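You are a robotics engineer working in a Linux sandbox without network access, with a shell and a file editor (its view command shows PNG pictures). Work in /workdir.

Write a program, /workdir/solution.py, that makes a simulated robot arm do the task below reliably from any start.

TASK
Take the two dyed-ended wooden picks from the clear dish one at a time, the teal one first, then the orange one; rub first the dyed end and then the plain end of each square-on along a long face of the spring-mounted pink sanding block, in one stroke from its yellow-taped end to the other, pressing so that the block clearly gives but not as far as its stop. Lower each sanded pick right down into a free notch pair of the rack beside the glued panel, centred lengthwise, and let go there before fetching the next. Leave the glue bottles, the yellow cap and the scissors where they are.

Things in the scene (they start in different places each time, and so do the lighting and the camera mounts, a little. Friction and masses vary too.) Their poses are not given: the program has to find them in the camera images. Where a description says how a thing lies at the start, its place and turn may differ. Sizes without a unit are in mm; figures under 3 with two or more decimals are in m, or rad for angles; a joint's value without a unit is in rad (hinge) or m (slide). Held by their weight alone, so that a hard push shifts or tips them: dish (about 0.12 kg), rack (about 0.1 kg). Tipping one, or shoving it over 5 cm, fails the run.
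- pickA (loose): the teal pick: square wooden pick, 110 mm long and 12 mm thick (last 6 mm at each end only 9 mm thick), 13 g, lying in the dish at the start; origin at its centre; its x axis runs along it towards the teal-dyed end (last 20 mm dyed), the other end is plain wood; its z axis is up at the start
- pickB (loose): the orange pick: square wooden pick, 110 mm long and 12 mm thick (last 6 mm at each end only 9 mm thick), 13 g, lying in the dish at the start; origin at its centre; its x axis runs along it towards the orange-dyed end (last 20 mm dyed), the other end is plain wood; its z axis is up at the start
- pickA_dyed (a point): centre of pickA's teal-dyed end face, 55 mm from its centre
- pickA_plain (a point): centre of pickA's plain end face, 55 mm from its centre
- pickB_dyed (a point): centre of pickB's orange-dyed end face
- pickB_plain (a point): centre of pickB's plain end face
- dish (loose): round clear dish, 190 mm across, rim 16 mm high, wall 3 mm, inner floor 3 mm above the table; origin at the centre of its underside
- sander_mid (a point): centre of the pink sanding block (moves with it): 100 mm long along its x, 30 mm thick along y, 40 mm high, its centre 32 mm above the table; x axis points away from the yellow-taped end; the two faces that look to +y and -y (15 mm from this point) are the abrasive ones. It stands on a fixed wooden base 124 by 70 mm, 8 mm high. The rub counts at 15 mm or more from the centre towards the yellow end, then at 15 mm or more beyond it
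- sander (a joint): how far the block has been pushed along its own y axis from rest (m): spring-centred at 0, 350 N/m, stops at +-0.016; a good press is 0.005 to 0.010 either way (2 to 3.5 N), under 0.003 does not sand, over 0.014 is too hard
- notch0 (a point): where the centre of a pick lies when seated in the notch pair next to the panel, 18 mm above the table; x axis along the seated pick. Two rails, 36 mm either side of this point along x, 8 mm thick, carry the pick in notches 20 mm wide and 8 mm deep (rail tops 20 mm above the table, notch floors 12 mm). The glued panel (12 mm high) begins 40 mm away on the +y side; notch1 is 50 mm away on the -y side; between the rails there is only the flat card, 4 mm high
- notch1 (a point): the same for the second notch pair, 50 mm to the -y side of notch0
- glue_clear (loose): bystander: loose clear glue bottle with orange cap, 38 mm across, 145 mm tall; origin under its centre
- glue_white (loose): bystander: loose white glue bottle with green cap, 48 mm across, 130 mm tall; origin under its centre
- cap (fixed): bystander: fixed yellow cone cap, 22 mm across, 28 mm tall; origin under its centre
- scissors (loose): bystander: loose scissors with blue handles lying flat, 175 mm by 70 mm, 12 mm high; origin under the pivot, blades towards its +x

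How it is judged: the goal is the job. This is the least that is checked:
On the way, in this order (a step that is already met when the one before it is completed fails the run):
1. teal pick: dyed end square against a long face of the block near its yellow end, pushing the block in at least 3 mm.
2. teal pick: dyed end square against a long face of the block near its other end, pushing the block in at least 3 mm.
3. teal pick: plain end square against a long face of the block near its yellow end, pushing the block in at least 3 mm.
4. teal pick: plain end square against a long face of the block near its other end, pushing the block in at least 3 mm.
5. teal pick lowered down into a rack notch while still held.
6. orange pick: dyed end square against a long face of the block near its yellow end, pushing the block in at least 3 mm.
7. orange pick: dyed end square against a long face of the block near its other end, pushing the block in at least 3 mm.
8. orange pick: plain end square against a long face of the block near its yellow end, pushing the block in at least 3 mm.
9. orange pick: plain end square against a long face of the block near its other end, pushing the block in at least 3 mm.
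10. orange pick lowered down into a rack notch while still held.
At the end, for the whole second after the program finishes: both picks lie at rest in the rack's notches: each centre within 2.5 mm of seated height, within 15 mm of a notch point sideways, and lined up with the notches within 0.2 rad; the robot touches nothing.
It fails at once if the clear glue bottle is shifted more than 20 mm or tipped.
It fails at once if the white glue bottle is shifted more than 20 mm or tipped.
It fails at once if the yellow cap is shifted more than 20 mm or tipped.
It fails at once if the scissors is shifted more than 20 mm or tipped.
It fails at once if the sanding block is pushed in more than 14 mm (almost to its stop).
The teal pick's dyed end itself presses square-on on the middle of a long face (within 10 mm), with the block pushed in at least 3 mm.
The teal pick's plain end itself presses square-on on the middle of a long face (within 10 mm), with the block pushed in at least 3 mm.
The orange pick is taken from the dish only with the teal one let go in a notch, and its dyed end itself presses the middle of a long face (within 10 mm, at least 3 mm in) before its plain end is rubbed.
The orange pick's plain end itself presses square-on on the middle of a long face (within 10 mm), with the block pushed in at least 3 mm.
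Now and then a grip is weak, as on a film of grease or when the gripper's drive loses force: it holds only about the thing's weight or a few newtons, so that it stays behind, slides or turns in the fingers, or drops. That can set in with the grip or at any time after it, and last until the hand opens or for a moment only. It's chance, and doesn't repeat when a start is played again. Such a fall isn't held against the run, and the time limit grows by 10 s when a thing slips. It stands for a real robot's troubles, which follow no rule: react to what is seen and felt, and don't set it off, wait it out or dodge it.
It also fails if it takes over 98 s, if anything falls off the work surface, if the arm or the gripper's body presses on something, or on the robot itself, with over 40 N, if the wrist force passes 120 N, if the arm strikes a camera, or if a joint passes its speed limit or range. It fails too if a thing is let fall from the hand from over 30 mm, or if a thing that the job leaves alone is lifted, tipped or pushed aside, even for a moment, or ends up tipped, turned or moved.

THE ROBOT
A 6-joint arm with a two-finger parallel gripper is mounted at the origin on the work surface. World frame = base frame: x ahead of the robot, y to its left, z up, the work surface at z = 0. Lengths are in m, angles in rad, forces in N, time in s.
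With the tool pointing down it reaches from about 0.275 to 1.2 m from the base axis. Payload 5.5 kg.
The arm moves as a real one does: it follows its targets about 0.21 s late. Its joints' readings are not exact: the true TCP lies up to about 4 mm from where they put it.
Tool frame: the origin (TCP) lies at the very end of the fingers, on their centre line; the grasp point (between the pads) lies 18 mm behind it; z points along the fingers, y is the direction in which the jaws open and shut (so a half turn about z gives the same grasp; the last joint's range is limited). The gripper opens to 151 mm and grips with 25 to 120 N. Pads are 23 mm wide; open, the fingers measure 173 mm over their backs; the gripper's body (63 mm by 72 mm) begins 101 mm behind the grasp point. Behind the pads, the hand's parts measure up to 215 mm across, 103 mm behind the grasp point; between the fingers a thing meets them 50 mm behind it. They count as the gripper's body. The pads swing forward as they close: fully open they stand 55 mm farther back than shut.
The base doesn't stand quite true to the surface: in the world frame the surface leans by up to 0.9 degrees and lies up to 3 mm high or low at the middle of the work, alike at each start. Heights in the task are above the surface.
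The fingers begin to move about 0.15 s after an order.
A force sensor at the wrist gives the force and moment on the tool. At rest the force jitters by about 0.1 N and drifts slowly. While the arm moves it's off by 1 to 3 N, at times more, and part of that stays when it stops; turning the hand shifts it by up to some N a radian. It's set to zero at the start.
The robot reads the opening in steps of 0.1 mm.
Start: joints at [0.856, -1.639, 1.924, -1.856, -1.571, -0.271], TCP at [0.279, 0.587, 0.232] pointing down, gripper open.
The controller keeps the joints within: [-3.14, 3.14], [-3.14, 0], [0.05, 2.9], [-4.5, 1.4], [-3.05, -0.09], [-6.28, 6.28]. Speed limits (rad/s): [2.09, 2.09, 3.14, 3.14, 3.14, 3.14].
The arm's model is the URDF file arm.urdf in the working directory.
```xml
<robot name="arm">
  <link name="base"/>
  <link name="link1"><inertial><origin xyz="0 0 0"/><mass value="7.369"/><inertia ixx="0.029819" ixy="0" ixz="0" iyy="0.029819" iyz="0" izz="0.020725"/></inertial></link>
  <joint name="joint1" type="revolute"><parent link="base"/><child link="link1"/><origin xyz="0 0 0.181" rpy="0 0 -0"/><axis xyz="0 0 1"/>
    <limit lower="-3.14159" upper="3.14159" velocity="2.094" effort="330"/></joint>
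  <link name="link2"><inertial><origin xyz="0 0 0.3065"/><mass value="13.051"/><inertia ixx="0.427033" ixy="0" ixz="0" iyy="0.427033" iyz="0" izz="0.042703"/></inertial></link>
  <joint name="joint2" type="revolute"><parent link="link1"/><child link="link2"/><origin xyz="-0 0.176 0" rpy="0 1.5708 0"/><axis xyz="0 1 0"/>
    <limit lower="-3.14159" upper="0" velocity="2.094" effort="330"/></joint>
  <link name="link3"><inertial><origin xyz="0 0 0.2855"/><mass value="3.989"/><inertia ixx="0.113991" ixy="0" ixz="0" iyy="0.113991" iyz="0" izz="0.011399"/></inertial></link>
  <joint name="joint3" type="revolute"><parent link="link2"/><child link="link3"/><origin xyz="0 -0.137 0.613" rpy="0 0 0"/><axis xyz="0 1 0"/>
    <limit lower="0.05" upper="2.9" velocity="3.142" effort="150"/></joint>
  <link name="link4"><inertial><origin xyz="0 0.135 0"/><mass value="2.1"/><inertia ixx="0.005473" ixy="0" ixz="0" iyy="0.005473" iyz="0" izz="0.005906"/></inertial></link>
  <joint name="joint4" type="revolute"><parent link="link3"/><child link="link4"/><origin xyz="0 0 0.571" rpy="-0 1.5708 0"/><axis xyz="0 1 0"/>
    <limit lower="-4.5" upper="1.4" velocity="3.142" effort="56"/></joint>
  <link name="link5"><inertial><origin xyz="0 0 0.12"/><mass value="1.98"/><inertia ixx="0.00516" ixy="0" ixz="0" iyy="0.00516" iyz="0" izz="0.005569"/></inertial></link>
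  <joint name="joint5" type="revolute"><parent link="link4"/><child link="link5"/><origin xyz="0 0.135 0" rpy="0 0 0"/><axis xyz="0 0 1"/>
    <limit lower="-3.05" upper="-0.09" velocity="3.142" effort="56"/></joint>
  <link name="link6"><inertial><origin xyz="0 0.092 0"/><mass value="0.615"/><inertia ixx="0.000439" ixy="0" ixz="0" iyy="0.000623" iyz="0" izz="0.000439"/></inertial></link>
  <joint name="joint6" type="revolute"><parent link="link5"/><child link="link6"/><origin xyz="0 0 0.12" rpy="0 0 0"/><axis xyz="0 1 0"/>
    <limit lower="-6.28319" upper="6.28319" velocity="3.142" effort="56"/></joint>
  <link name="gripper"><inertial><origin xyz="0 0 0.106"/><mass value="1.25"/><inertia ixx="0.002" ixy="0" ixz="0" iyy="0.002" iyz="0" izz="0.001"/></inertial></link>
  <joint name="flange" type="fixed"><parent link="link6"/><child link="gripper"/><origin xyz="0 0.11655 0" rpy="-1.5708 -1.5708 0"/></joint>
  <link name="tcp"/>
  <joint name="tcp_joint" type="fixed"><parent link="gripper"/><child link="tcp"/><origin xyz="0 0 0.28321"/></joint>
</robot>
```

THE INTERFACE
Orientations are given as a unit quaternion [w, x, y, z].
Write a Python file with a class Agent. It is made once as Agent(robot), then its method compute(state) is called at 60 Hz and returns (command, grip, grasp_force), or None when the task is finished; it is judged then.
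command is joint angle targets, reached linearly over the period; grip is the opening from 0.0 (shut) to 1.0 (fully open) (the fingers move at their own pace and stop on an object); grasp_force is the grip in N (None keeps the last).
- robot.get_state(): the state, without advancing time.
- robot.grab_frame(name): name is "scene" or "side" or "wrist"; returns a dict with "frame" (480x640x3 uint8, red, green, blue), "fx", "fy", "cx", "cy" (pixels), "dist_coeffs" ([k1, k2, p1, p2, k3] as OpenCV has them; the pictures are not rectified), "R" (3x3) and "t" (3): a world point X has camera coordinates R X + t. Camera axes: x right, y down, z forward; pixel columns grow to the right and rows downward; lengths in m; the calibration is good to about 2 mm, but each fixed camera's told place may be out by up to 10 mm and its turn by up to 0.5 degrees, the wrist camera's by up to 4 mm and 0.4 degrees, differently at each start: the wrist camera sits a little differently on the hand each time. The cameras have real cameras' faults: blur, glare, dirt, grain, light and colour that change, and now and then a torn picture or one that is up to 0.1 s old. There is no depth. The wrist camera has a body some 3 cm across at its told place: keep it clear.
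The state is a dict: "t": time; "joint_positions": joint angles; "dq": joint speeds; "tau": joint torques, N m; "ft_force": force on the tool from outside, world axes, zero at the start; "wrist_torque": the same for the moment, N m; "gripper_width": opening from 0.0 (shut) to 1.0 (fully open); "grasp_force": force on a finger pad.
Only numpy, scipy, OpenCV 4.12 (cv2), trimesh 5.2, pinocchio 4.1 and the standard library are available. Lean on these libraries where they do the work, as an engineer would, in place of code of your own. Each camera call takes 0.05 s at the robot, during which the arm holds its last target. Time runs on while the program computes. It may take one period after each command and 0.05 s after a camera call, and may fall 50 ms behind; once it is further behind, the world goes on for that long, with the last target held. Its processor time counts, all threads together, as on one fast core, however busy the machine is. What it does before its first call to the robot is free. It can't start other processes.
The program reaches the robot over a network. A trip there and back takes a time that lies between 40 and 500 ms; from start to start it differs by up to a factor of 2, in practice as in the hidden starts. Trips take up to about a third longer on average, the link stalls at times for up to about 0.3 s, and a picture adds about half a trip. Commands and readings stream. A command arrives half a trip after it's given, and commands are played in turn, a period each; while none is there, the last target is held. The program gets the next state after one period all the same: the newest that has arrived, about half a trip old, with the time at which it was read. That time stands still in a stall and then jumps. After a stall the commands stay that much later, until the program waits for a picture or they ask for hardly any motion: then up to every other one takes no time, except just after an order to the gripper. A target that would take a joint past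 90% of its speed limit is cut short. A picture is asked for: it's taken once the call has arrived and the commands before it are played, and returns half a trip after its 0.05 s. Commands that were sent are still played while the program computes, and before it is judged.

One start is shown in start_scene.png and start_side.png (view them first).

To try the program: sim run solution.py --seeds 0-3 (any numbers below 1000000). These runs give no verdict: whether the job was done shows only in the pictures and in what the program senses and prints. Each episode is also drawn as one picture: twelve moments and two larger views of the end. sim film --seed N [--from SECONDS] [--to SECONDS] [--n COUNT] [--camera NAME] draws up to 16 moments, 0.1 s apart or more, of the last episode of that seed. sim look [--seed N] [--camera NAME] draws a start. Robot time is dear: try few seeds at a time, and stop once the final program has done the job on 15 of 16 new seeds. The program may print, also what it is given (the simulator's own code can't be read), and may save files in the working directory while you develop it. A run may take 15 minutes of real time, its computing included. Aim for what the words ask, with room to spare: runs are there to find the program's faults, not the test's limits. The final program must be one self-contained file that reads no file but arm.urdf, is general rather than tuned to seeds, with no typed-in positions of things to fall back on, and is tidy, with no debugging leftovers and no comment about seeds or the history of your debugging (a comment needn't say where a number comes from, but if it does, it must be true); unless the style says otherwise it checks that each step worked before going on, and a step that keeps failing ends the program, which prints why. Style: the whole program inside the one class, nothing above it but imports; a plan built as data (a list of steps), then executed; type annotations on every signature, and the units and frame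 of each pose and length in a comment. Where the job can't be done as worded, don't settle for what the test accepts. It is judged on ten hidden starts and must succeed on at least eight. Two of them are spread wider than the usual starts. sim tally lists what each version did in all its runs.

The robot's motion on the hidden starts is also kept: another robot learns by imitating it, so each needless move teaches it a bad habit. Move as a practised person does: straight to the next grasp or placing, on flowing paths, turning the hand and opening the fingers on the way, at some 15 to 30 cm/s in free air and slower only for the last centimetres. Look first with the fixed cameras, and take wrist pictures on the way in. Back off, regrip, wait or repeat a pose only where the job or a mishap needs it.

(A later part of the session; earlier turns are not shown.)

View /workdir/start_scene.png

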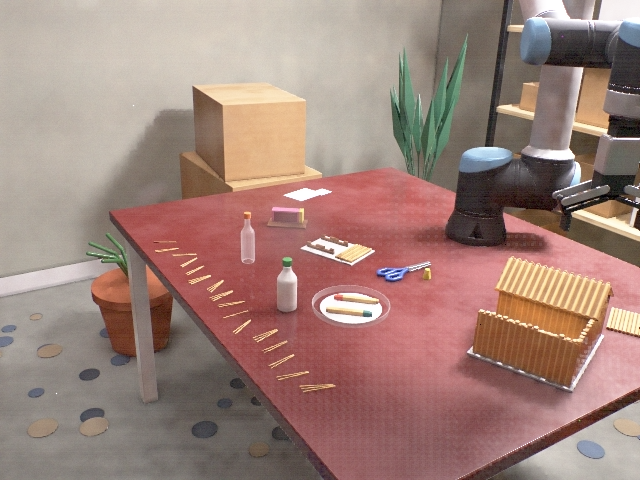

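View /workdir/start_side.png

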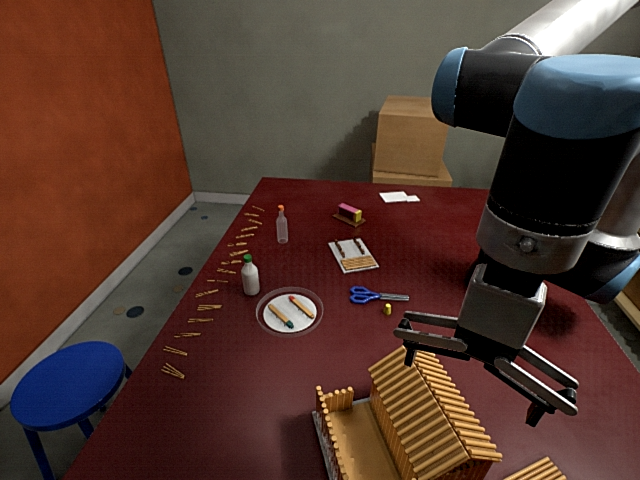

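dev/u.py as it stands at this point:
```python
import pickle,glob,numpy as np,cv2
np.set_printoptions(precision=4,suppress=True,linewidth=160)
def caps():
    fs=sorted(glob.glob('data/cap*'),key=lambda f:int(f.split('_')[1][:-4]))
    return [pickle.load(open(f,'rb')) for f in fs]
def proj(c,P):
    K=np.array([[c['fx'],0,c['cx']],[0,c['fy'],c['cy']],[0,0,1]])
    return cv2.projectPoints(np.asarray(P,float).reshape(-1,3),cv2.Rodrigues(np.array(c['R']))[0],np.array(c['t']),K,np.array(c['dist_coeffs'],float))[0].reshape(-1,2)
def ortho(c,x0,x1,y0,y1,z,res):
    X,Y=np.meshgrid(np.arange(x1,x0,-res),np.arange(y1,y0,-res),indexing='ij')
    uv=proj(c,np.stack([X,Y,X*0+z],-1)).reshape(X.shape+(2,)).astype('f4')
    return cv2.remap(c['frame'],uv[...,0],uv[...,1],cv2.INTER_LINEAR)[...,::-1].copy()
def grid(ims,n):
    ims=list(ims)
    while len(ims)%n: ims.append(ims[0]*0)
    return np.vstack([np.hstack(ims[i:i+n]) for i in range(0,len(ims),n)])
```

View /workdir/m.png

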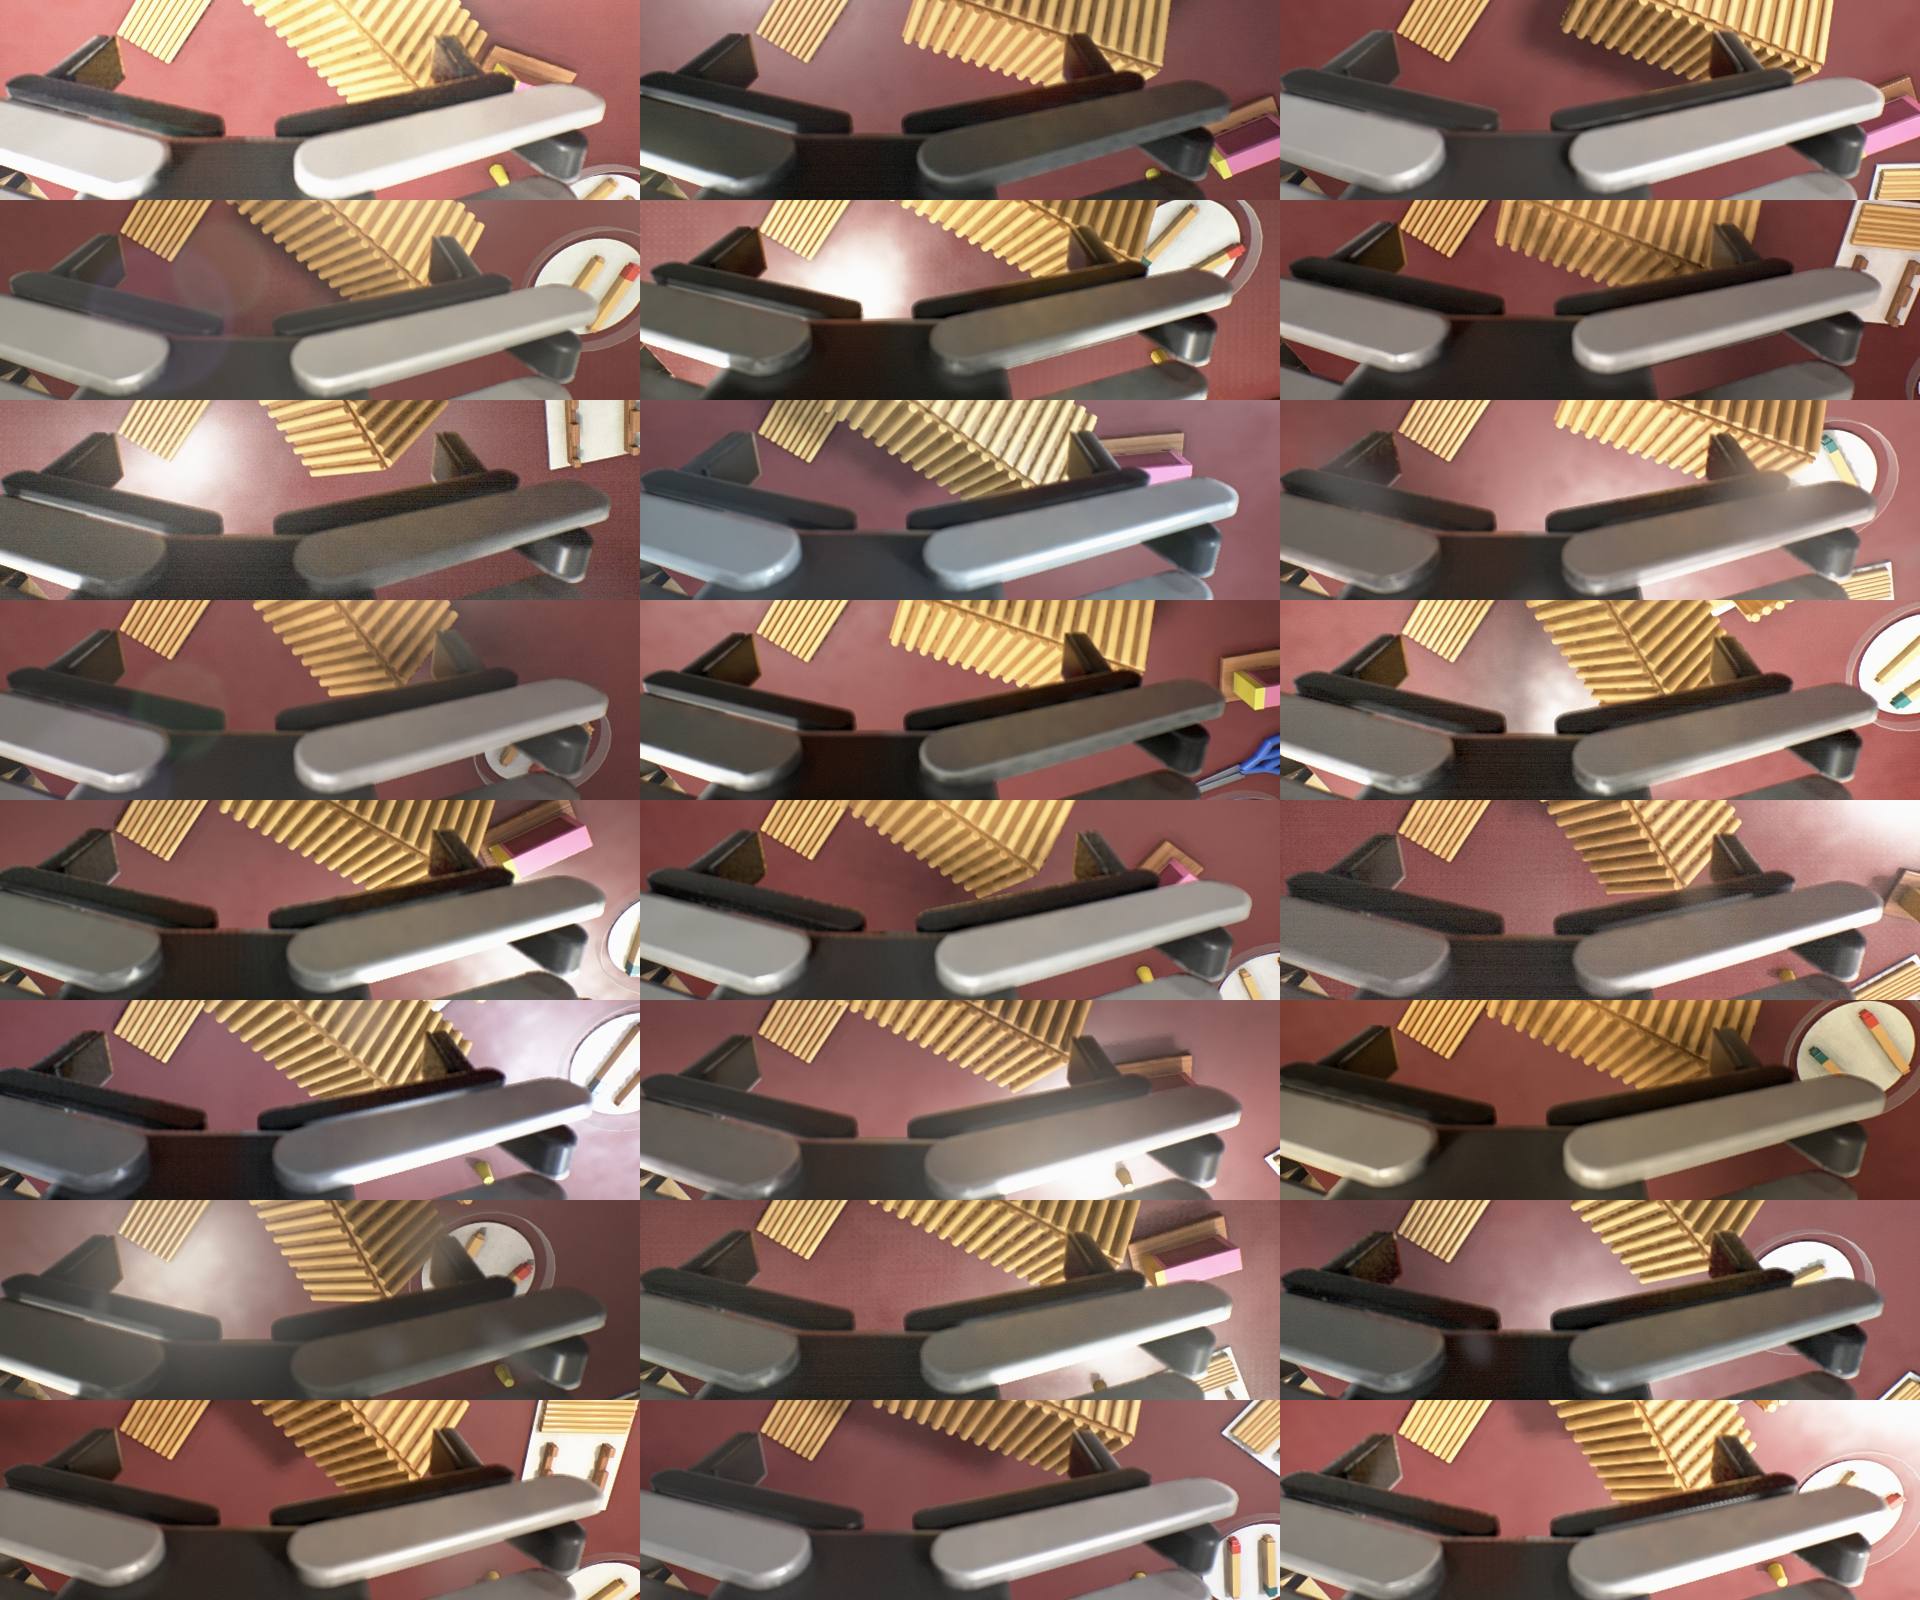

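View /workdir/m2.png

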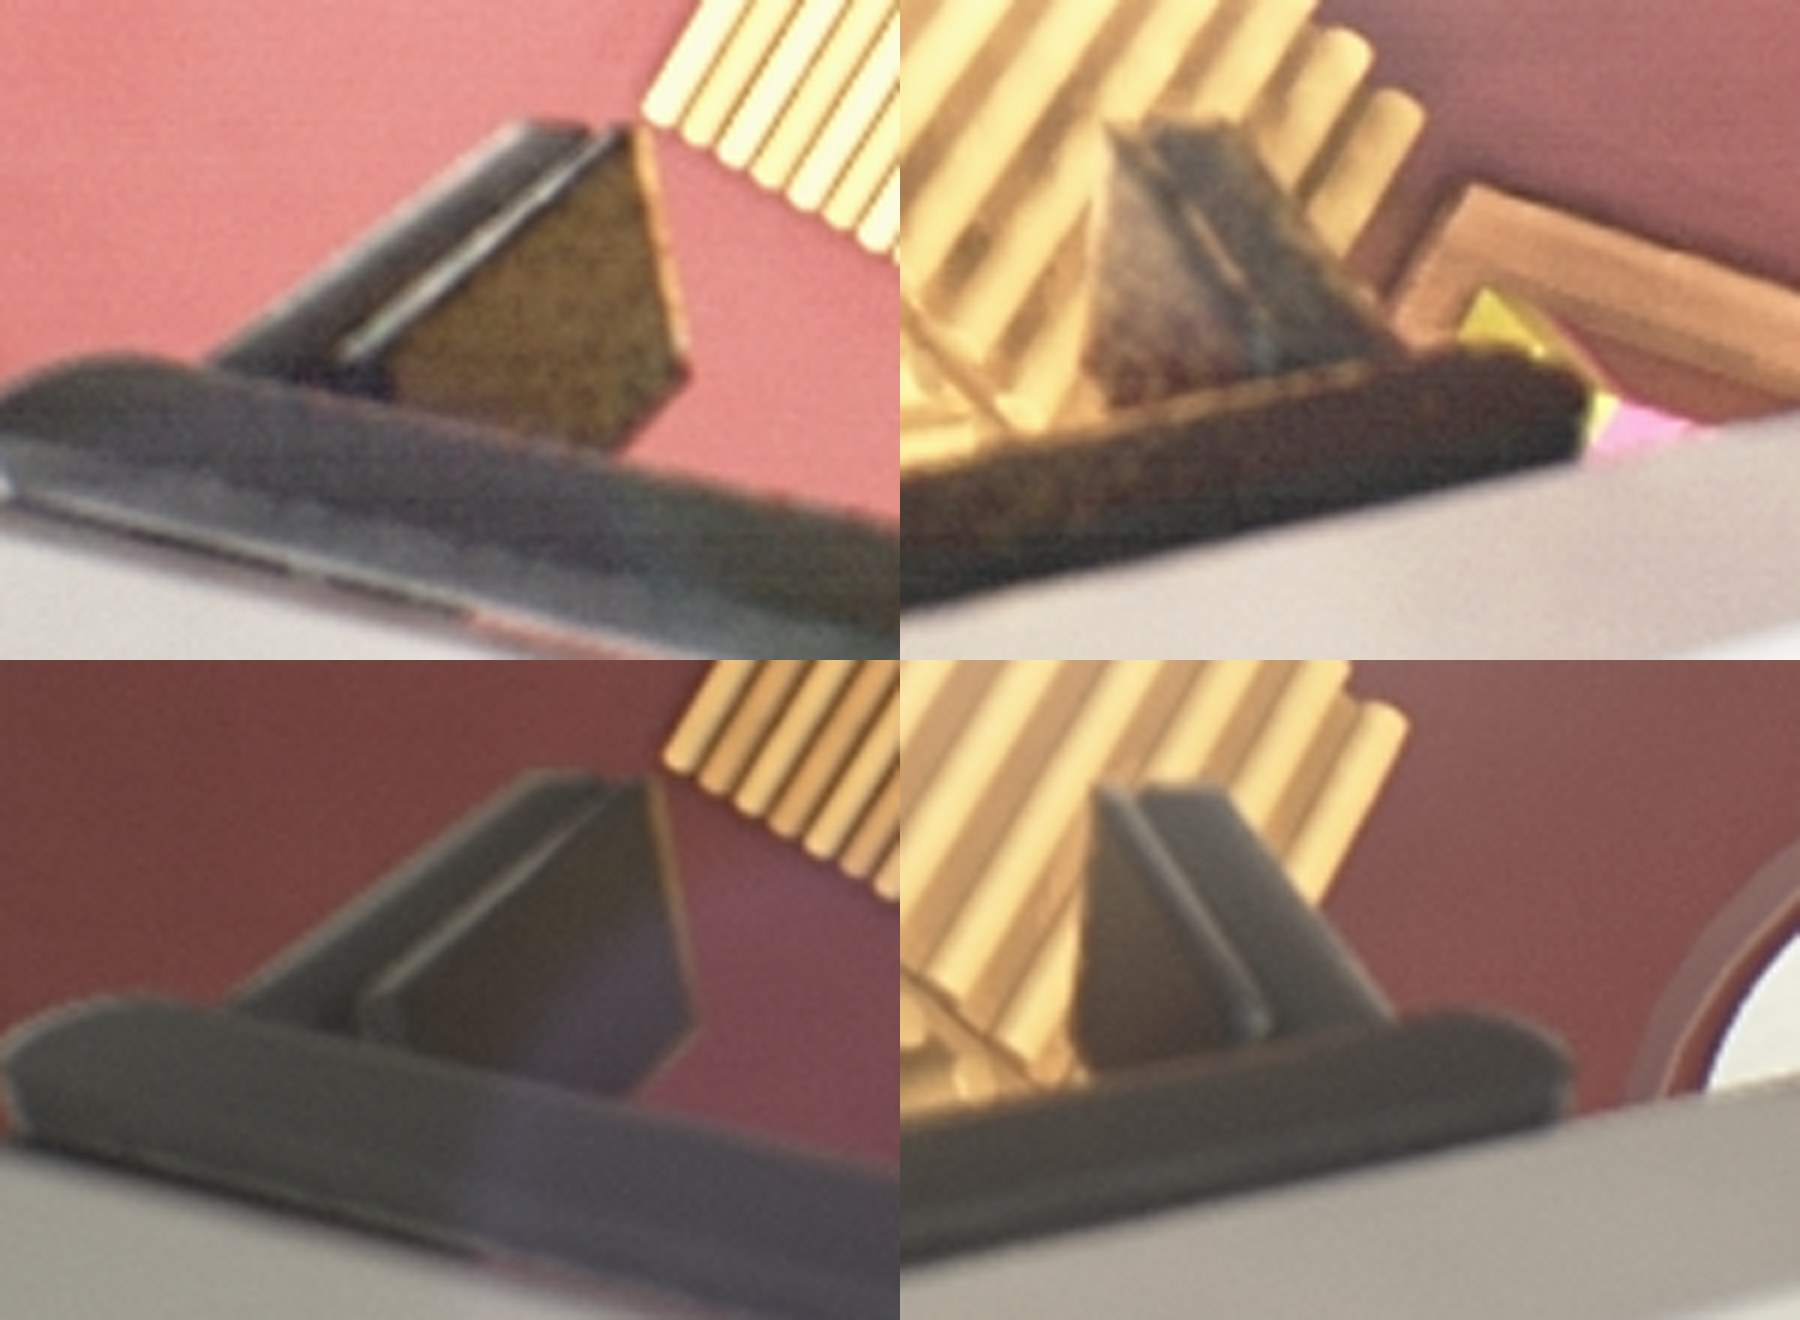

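```bash
cd /workdir; cat > dev/vis.py <<'E'
from __future__ import annotations
from dataclasses import dataclass, field
from typing import Any, Callable, Iterator, Sequence
import cv2
import numpy as np
import pinocchio as pin
from scipy.spatial.transform import Rotation


class Agent:
    @dataclass
    class View:
        """A rectified picture with its camera."""
        colour: np.ndarray  # rows x columns x 3, see Agent.tone
        clear: np.ndarray  # rows x columns, 0 where the hand hides the scene
        K: np.ndarray  # 3x3 intrinsics, px
        T: np.ndarray  # 4x4, world to camera, m

    @dataclass
    class Part:
        """An upright convex prism of a thing."""
        corners: np.ndarray  # m, thing's frame: the top outline, then the bottom outline
        top: np.ndarray  # tone of the top
        side: np.ndarray  # tone of the sides

    TABLE, PAPER, WOOD = (150, 75, 80), (230, 230, 228), (232, 190, 118)
    DYES = {"teal": (55, 120, 115), "orange": (228, 85, 70)}

    def __init__(self, robot: Any) -> None:
        cv2.setNumThreads(1)
        self.shapes = self.build_shapes()

    @staticmethod
    def tone(rgb: Any) -> np.ndarray:
        """Log brightness and two log colour ratios, which shading hardly changes."""
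        mix = np.float32([[0.2, 0.2, 0.2], [1, -1, 0], [0.5, 0.5, -1]])
        return np.log(np.float32(rgb) + 30) @ mix.T

    def build_shapes(self) -> dict[str, list[Part]]:
        def prism(outline: Any, z: Sequence[float], top: tuple, side: tuple | None) -> Agent.Part:
            corners = [(x, y, h) for h in (z[1], z[0]) for x, y in outline]
            return self.Part(np.array(corners) / 1000, self.tone(top), self.tone(side or top))

        def box(x: tuple, y: tuple, z: tuple, top: tuple, side: tuple | None = None) -> Agent.Part:
            return prism([(x[0], y[0]), (x[1], y[0]), (x[1], y[1]), (x[0], y[1])], z, top, side)

        def disc(radius: float, z: tuple, top: tuple) -> Agent.Part:
            turn = np.linspace(0, 2 * np.pi, 24, endpoint=False)
            return prism(radius * np.c_[np.cos(turn), np.sin(turn)], z, top, None)

        pink, yellow, rail = (250, 160, 220), (250, 235, 95), (165, 108, 80)
        shapes = {
            "dish": [disc(75, (3, 3.2), self.PAPER)],
            "sander": [box((-62, 62), (-35, 35), (0, 8), (200, 140, 88), (140, 90, 60)),
                       box((-38.5, 50), (-15, 15), (12, 52), pink, (130, 60, 85)),
                       box((-50.5, -38.5), (-15.6, 15.6), (12, 52.5), yellow, (200, 180, 60))],
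            "rack": [box((-63, 63), (-80, 102), (0, 4), self.PAPER),
                     box((-56, 56), (40, 96), (7, 9), (218, 172, 102))],
            "glue_white": [disc(24, (0, 85), (215, 215, 208)), disc(12, (85, 110), (215, 215, 208)),
                           disc(13, (110, 130), (60, 160, 85))],
            "glue_clear": [disc(19, (0, 95), (175, 125, 130)), disc(9, (95, 125), (175, 125, 130)),
                           disc(11, (125, 145), (245, 135, 70))],
            "cap": [disc(10, (0, 28), (225, 200, 70))],
            "scissors": [box((-10, 90), (-8, 8), (0, 4), (170, 170, 175)),
                         box((-80, -20), (-30, 30), (0, 10), (85, 90, 180))],
        }
        for x in ((-40, -32), (32, 40)):
            shapes["rack"].append(box(x, (-74, 24), (4, 12), rail))
            shapes["rack"] += [box(x, y, (12, 20), rail) for y in ((-74, -60), (-40, -10), (10, 24))]
        for name, dye in self.DYES.items():
            thin, thick = (-4.5, 4.5), (-6, 6)
            shapes[name] = [box((-55, -49), thin, thin, self.WOOD), box((49, 55), thin, thin, dye),
                            box((-49, 35), thick, thick, self.WOOD), box((35, 49), thick, thick, dye)]
        return shapes

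    @staticmethod
    def frame(pose: Sequence[float]) -> np.ndarray:
        """4x4 matrix of (x, y, z in m; yaw and, if given, pitch and roll in rad)."""
        T = np.eye(4)
        yaw, pitch, roll = (*pose[3:], 0.0, 0.0)[:3]
        T[:3, :3], T[:3, 3] = pin.rpy.rpyToMatrix(roll, pitch, yaw), pose[:3]
        return T

    @staticmethod
    def apply(T: np.ndarray, points: Any) -> np.ndarray:
        return np.asarray(points) @ T[:3, :3].T + T[:3, 3]

    def project(self, view: View, T: np.ndarray, points: Any) -> np.ndarray:
        """Pixels of points (m) given in the frame T (4x4, frame to world)."""
        rays = self.apply(view.T @ T, points) @ view.K.T
        return rays[..., :2] / rays[..., 2:]

    @staticmethod
    def sample(image: np.ndarray, pixels: np.ndarray, mode: int = cv2.INTER_LINEAR) -> np.ndarray:
        grid = np.float32(pixels).reshape(len(pixels), -1, 2)
        return cv2.remap(image, grid, None, mode).reshape(pixels.shape[:-1] + image.shape[2:])

    @staticmethod
    def paint(parts: list[Part], outlines: list[np.ndarray], size: tuple[int, int]) -> np.ndarray:
        """Label picture of the parts' projected corners: 0 ground, 2i+1 sides, 2i+2 top of part i."""
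        labels = np.zeros(size, np.uint8)
        for _, is_top, i in sorted((p.corners[0, 2], t, i) for i, p in enumerate(parts) for t in (0, 1)):
            points = np.int32(np.round(outlines[i] * 16))
            points = points[:len(points) // 2] if is_top else cv2.convexHull(points)
            cv2.fillConvexPoly(labels, points, 2 * i + 1 + is_top, shift=4)
        return labels

    def palette(self, parts: list[Part], ground: tuple) -> np.ndarray:
        return np.array([self.tone(ground)] + [tone for p in parts for tone in (p.side, p.top)])

    def overhead(self, view: View, centre: np.ndarray, half: np.ndarray, step: float) -> np.ndarray:
        """The picture laid on the level plane through centre (m, world); half in cells of step m."""
        corner = centre - np.append(half, 0) * step
        H = view.K @ np.c_[view.T[:3, :2] * step, self.apply(view.T, corner)]
        size, flags = tuple(int(n) for n in 2 * half + 1), cv2.INTER_LINEAR | cv2.WARP_INVERSE_MAP
        image = cv2.warpPerspective(view.colour, H, size, flags=flags, borderMode=cv2.BORDER_REPLICATE)
        clear = cv2.warpPerspective(view.clear, H, size, flags=flags)
        image[clear == 0] = cv2.mean(image, clear)[:3]
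        return image

    def search(self, views: list[View], name: str, near: np.ndarray, reach: Any, yaws: np.ndarray,
               step: float, ground: tuple = TABLE, level: float = 0.0) -> tuple[np.ndarray, np.ndarray]:
        parts = self.shapes[name]
        palette = self.palette(parts, ground)
        centre = np.array([near[0], near[1], near[2] + level])
        span = np.int32(np.ceil(np.broadcast_to(reach, 2) / step))
        scores = np.zeros((len(yaws), 2 * span[1] + 1, 2 * span[0] + 1), np.float32)
        for view in views:
            eye = np.linalg.inv(view.T)[:3, 3]
            shadows = []
            for yaw in yaws:
                T = self.frame([*near[:3], yaw])
                rays = [self.apply(T, part.corners) - eye for part in parts]
                shadows.append([((eye + r * (level + near[2] - eye[2]) / r[:, 2:]) - centre)[:, :2] / step for r in rays])
            margin = 0.012 / step
            half = int(max(np.abs(s).max() for shadow in shadows for s in shadow) + margin) + 2
            image = cv2.GaussianBlur(self.overhead(view, centre, span + half, step), (0, 0), 0.7)
            for score, shadow in zip(scores, shadows):
                points = np.vstack(shadow)
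                low, high = np.int32(np.floor(points.min(0) - margin)), np.int32(np.ceil(points.max(0) + margin))
                size = high - low + 1
                labels = self.paint(parts, [3 * (s - low) + 1 for s in shadow], 3 * size[::-1])
                template = cv2.resize(palette[labels], tuple(size), interpolation=cv2.INTER_AREA)
                template = cv2.GaussianBlur(template, (0, 0), 0.7)
                (u0, v0), (u1, v1) = half + low, half + high + 2 * span + 1
                score += cv2.matchTemplate(image[v0:v1, u0:u1], template, cv2.TM_CCOEFF_NORMED) / len(views)
        k, v, u = np.unravel_index(scores.argmax(), scores.shape)
        return np.array([near[0] + (u - span[0]) * step, near[1] + (v - span[1]) * step, near[2], yaws[k]]), float(scores.max())

    def make_view(self, shot: dict) -> View:
        K = np.array([[shot["fx"], 0, shot["cx"]], [0, shot["fy"], shot["cy"]], [0, 0, 1]])
        image = shot["frame"]
        if np.any(shot["dist_coeffs"]):
            image = cv2.undistort(image, K, np.array(shot["dist_coeffs"]))
        T = np.eye(4)
        T[:3, :3], T[:3, 3] = shot["R"], shot["t"]
        return self.View(self.tone(image), np.ones(image.shape[:2], np.uint8), K, T)
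E
cat > dev/t1.py <<'E'
from u import *
from vis import Agent
import time
A=Agent(None); out=[];out2=[]
def draw(im,v,name,p,off,sc,col=(0,255,0)):
    for part in A.shapes[name]:
        uv=(A.project(v,A.frame(p),part.corners)-off+.5)*sc
        cv2.polylines(im,[np.int32(uv[:len(uv)//2])],True,col,1)
for i,o in enumerate(caps()):
    t=time.process_time()
    V=[A.make_view(o[n]) for n in ('scene','side')]
    res={}
    full=np.arange(24)*np.pi/12
    for name,yaws,level,step in [('dish',[0.],.003,.006),('rack',full,.006,.007),('sander',full,.04,.006),('glue_white',[0.],.115,.005),('glue_clear',[0.],.135,.004),('cap',[0.],.014,.004),('scissors',full[::2],.006,.008)]:
        p,s0=A.search(V,name,np.array([.6,0,0]),(.33,.47),np.array(yaws),step,level=level)
        p,s=A.search(V,name,p,.015,p[3]+(np.linspace(-.2,.2,7) if len(yaws)>1 else np.zeros(1)),.003,level=level)
        res[name]=(p,s0,s)
    for name in A.DYES:
        p,s=A.search(V,name,res['dish'][0]+[0,0,.009,0],.05,np.arange(36)*np.pi/18,.003,ground=A.PAPER)
        res[name]=(p,s,s)
    print(i,round(time.process_time()-t,2),' '.join(f'{n[:6]} {r[1]:.2f}/{r[2]:.2f}' for n,r in res.items()))
    im=cv2.resize(o['side']['frame'][185:385,210:450,::-1],None,fx=2,fy=2)
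    for n,r in res.items(): draw(im,V[1],n,r[0],np.array([210,185]),2,{'teal':(255,255,0),'orange':(0,0,255)}.get(n,(0,255,0)))
    out.append(im)
cv2.imwrite('m.png',grid(out,4))
E
OMP_NUM_THREADS=1 python dev/t1.py
```

View /workdir/m.png

```text
0 0.67 dish 0.70/0.64 rack 0.77/0.70 sander 0.51/0.59 glue_w 0.61/0.82 glue_c 0.56/0.74 cap 0.67/0.70 scisso 0.80/0.73 teal 0.36/0.36 orange 0.38/0.38
1 0.66 dish 0.62/0.57 rack 0.68/0.63 sander 0.54/0.56 glue_w 0.55/0.68 glue_c 0.44/0.51 cap 0.55/0.59 scisso 0.74/0.75 teal 0.19/0.19 orange 0.23/0.23
2 0.66 dish 0.70/0.65 rack 0.81/0.83 sander 0.64/0.69 glue_w 0.69/0.80 glue_c 0.56/0.77 cap 0.76/0.80 scisso 0.90/0.87 teal 0.55/0.55 orange 0.38/0.38
3 0.66 dish 0.83/0.77 rack 0.77/0.73 sander 0.51/0.52 glue_w 0.60/0.78 glue_c 0.49/0.63 cap 0.76/0.76 scisso 0.79/0.74 teal 0.22/0.22 orange 0.32/0.32
4 0.66 dish 0.67/0.60 rack 0.76/0.73 sander 0.42/0.40 glue_w 0.58/0.73 glue_c 0.47/0.55 cap 0.53/0.52 scisso 0.72/0.67 teal 0.34/0.34 orange 0.39/0.39
5 0.66 dish 0.66/0.62 rack 0.84/0.80 sander 0.56/0.56 glue_w 0.66/0.83 glue_c 0.53/0.62 cap 0.70/0.68 scisso 0.71/0.67 teal 0.20/0.20 orange 0.32/0.32
6 0.66 dish 0.69/0.63 rack 0.81/0.81 sander 0.51/0.53 glue_w 0.51/0.71 glue_c 0.46/0.72 cap 0.64/0.62 scisso 0.87/0.83 teal 0.25/0.25 orange 0.29/0.29
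7 0.66 dish 0.77/0.72 rack 0.69/0.67 sander 0.49/0.57 glue_w 0.60/0.70 glue_c 0.44/0.51 cap 0.65/0.67 scisso 0.79/0.75 teal 0.30/0.30 orange 0.29/0.29
8 0.66 dish 0.39/0.35 rack 0.50/0.53 sander 0.44/0.50 glue_w 0.44/0.42 glue_c 0.43/0.51 cap 0.43/0.47 scisso 0.68/0.62 teal 0.25/0.25 orange 0.31/0.31
9 0.66 dish 0.74/0.69 rack 0.86/0.85 sander 0.70/0.71 glue_w 0.64/0.85 glue_c 0.60/0.78 cap 0.72/0.78 scisso 0.87/0.87 teal 0.38/0.38 orange 0.36/0.36
10 0.7 dish 0.82/0.80 rack 0.81/0.83 sander 0.62/0.72 glue_w 0.64/0.83 glue_c 0.47/0.58 cap 0.78/0.80 scisso 0.85/0.86 teal 0.22/0.22 orange 0.33/0.33
11 0.7 dish 0.66/0.60 rack 0.61/0.60 sander 0.50/0.52 glue_w 0.54/0.60 glue_c 0.50/0.59 cap 0.57/0.58 scisso 0.78/0.71 teal 0.41/0.41 orange 0.48/0.48
12 0.69 dish 0.62/0.60 rack 0.67/0.66 sander 0.41/0.49 glue_w 0.32/0.44 glue_c 0.27/0.24 cap 0.56/0.59 scisso 0.75/0.73 teal 0.42/0.42 orange 0.50/0.50
13 0.69 dish 0.79/0.75 rack 0.89/0.88 sander 0.50/0.59 glue_w 0.67/0.87 glue_c 0.54/0.63 cap 0.80/0.84 scisso 0.89/0.87 teal 0.59/0.59 orange 0.58/0.58
14 0.72 dish 0.71/0.68 rack 0.76/0.71 sander 0.44/0.47 glue_w 0.57/0.57 glue_c 0.41/0.43 cap 0.67/0.69 scisso 0.78/0.74 teal 0.17/0.17 orange 0.22/0.22
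15 0.73 dish 0.55/0.50 rack 0.70/0.68 sander 0.34/0.26 glue_w 0.48/0.53 glue_c 0.27/0.34 cap 0.65/0.74 scisso 0.78/0.77 teal 0.32/0.32 orange 0.41/0.41
16 0.74 dish 0.43/0.39 rack 0.49/0.47 sander 0.35/0.28 glue_w 0.26/0.22 glue_c 0.27/0.23 cap 0.29/0.29 scisso 0.49/0.43 teal 0.26/0.26 orange 0.24/0.24
17 0.79 dish 0.77/0.71 rack 0.76/0.74 sander 0.59/0.58 glue_w 0.62/0.79 glue_c 0.48/0.58 cap 0.63/0.70 scisso 0.88/0.83 teal 0.33/0.33 orange 0.28/0.28
18 0.78 dish 0.64/0.59 rack 0.75/0.75 sander 0.54/0.55 glue_w 0.55/0.79 glue_c 0.47/0.64 cap 0.69/0.74 scisso 0.78/0.72 teal 0.23/0.23 orange 0.34/0.34
19 0.76 dish 0.55/0.50 rack 0.58/0.54 sander 0.36/0.30 glue_w 0.30/0.42 glue_c 0.36/0.30 cap 0.43/0.47 scisso 0.72/0.68 teal 0.19/0.19 orange 0.22/0.22
20 0.78 dish 0.45/0.43 rack 0.61/0.57 sander 0.36/0.40 glue_w 0.55/0.56 glue_c 0.36/0.43 cap 0.42/0.43 scisso 0.72/0.67 teal 0.61/0.61 orange 0.62/0.62
21 0.78 dish 0.61/0.57 rack 0.76/0.74 sander 0.41/0.42 glue_w 0.63/0.75 glue_c 0.47/0.56 cap 0.62/0.65 scisso 0.78/0.76 teal 0.28/0.28 orange 0.32/0.32
22 0.78 dish 0.80/0.76 rack 0.82/0.84 sander 0.68/0.72 glue_w 0.72/0.86 glue_c 0.57/0.64 cap 0.71/0.73 scisso 0.88/0.83 teal 0.46/0.46 orange 0.41/0.41
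23 0.75 dish 0.72/0.66 rack 0.81/0.77 sander 0.52/0.53 glue_w 0.67/0.72 glue_c 0.47/0.51 cap 0.69/0.71 scisso 0.85/0.78 teal 0.29/0.29 orange 0.40/0.40
```

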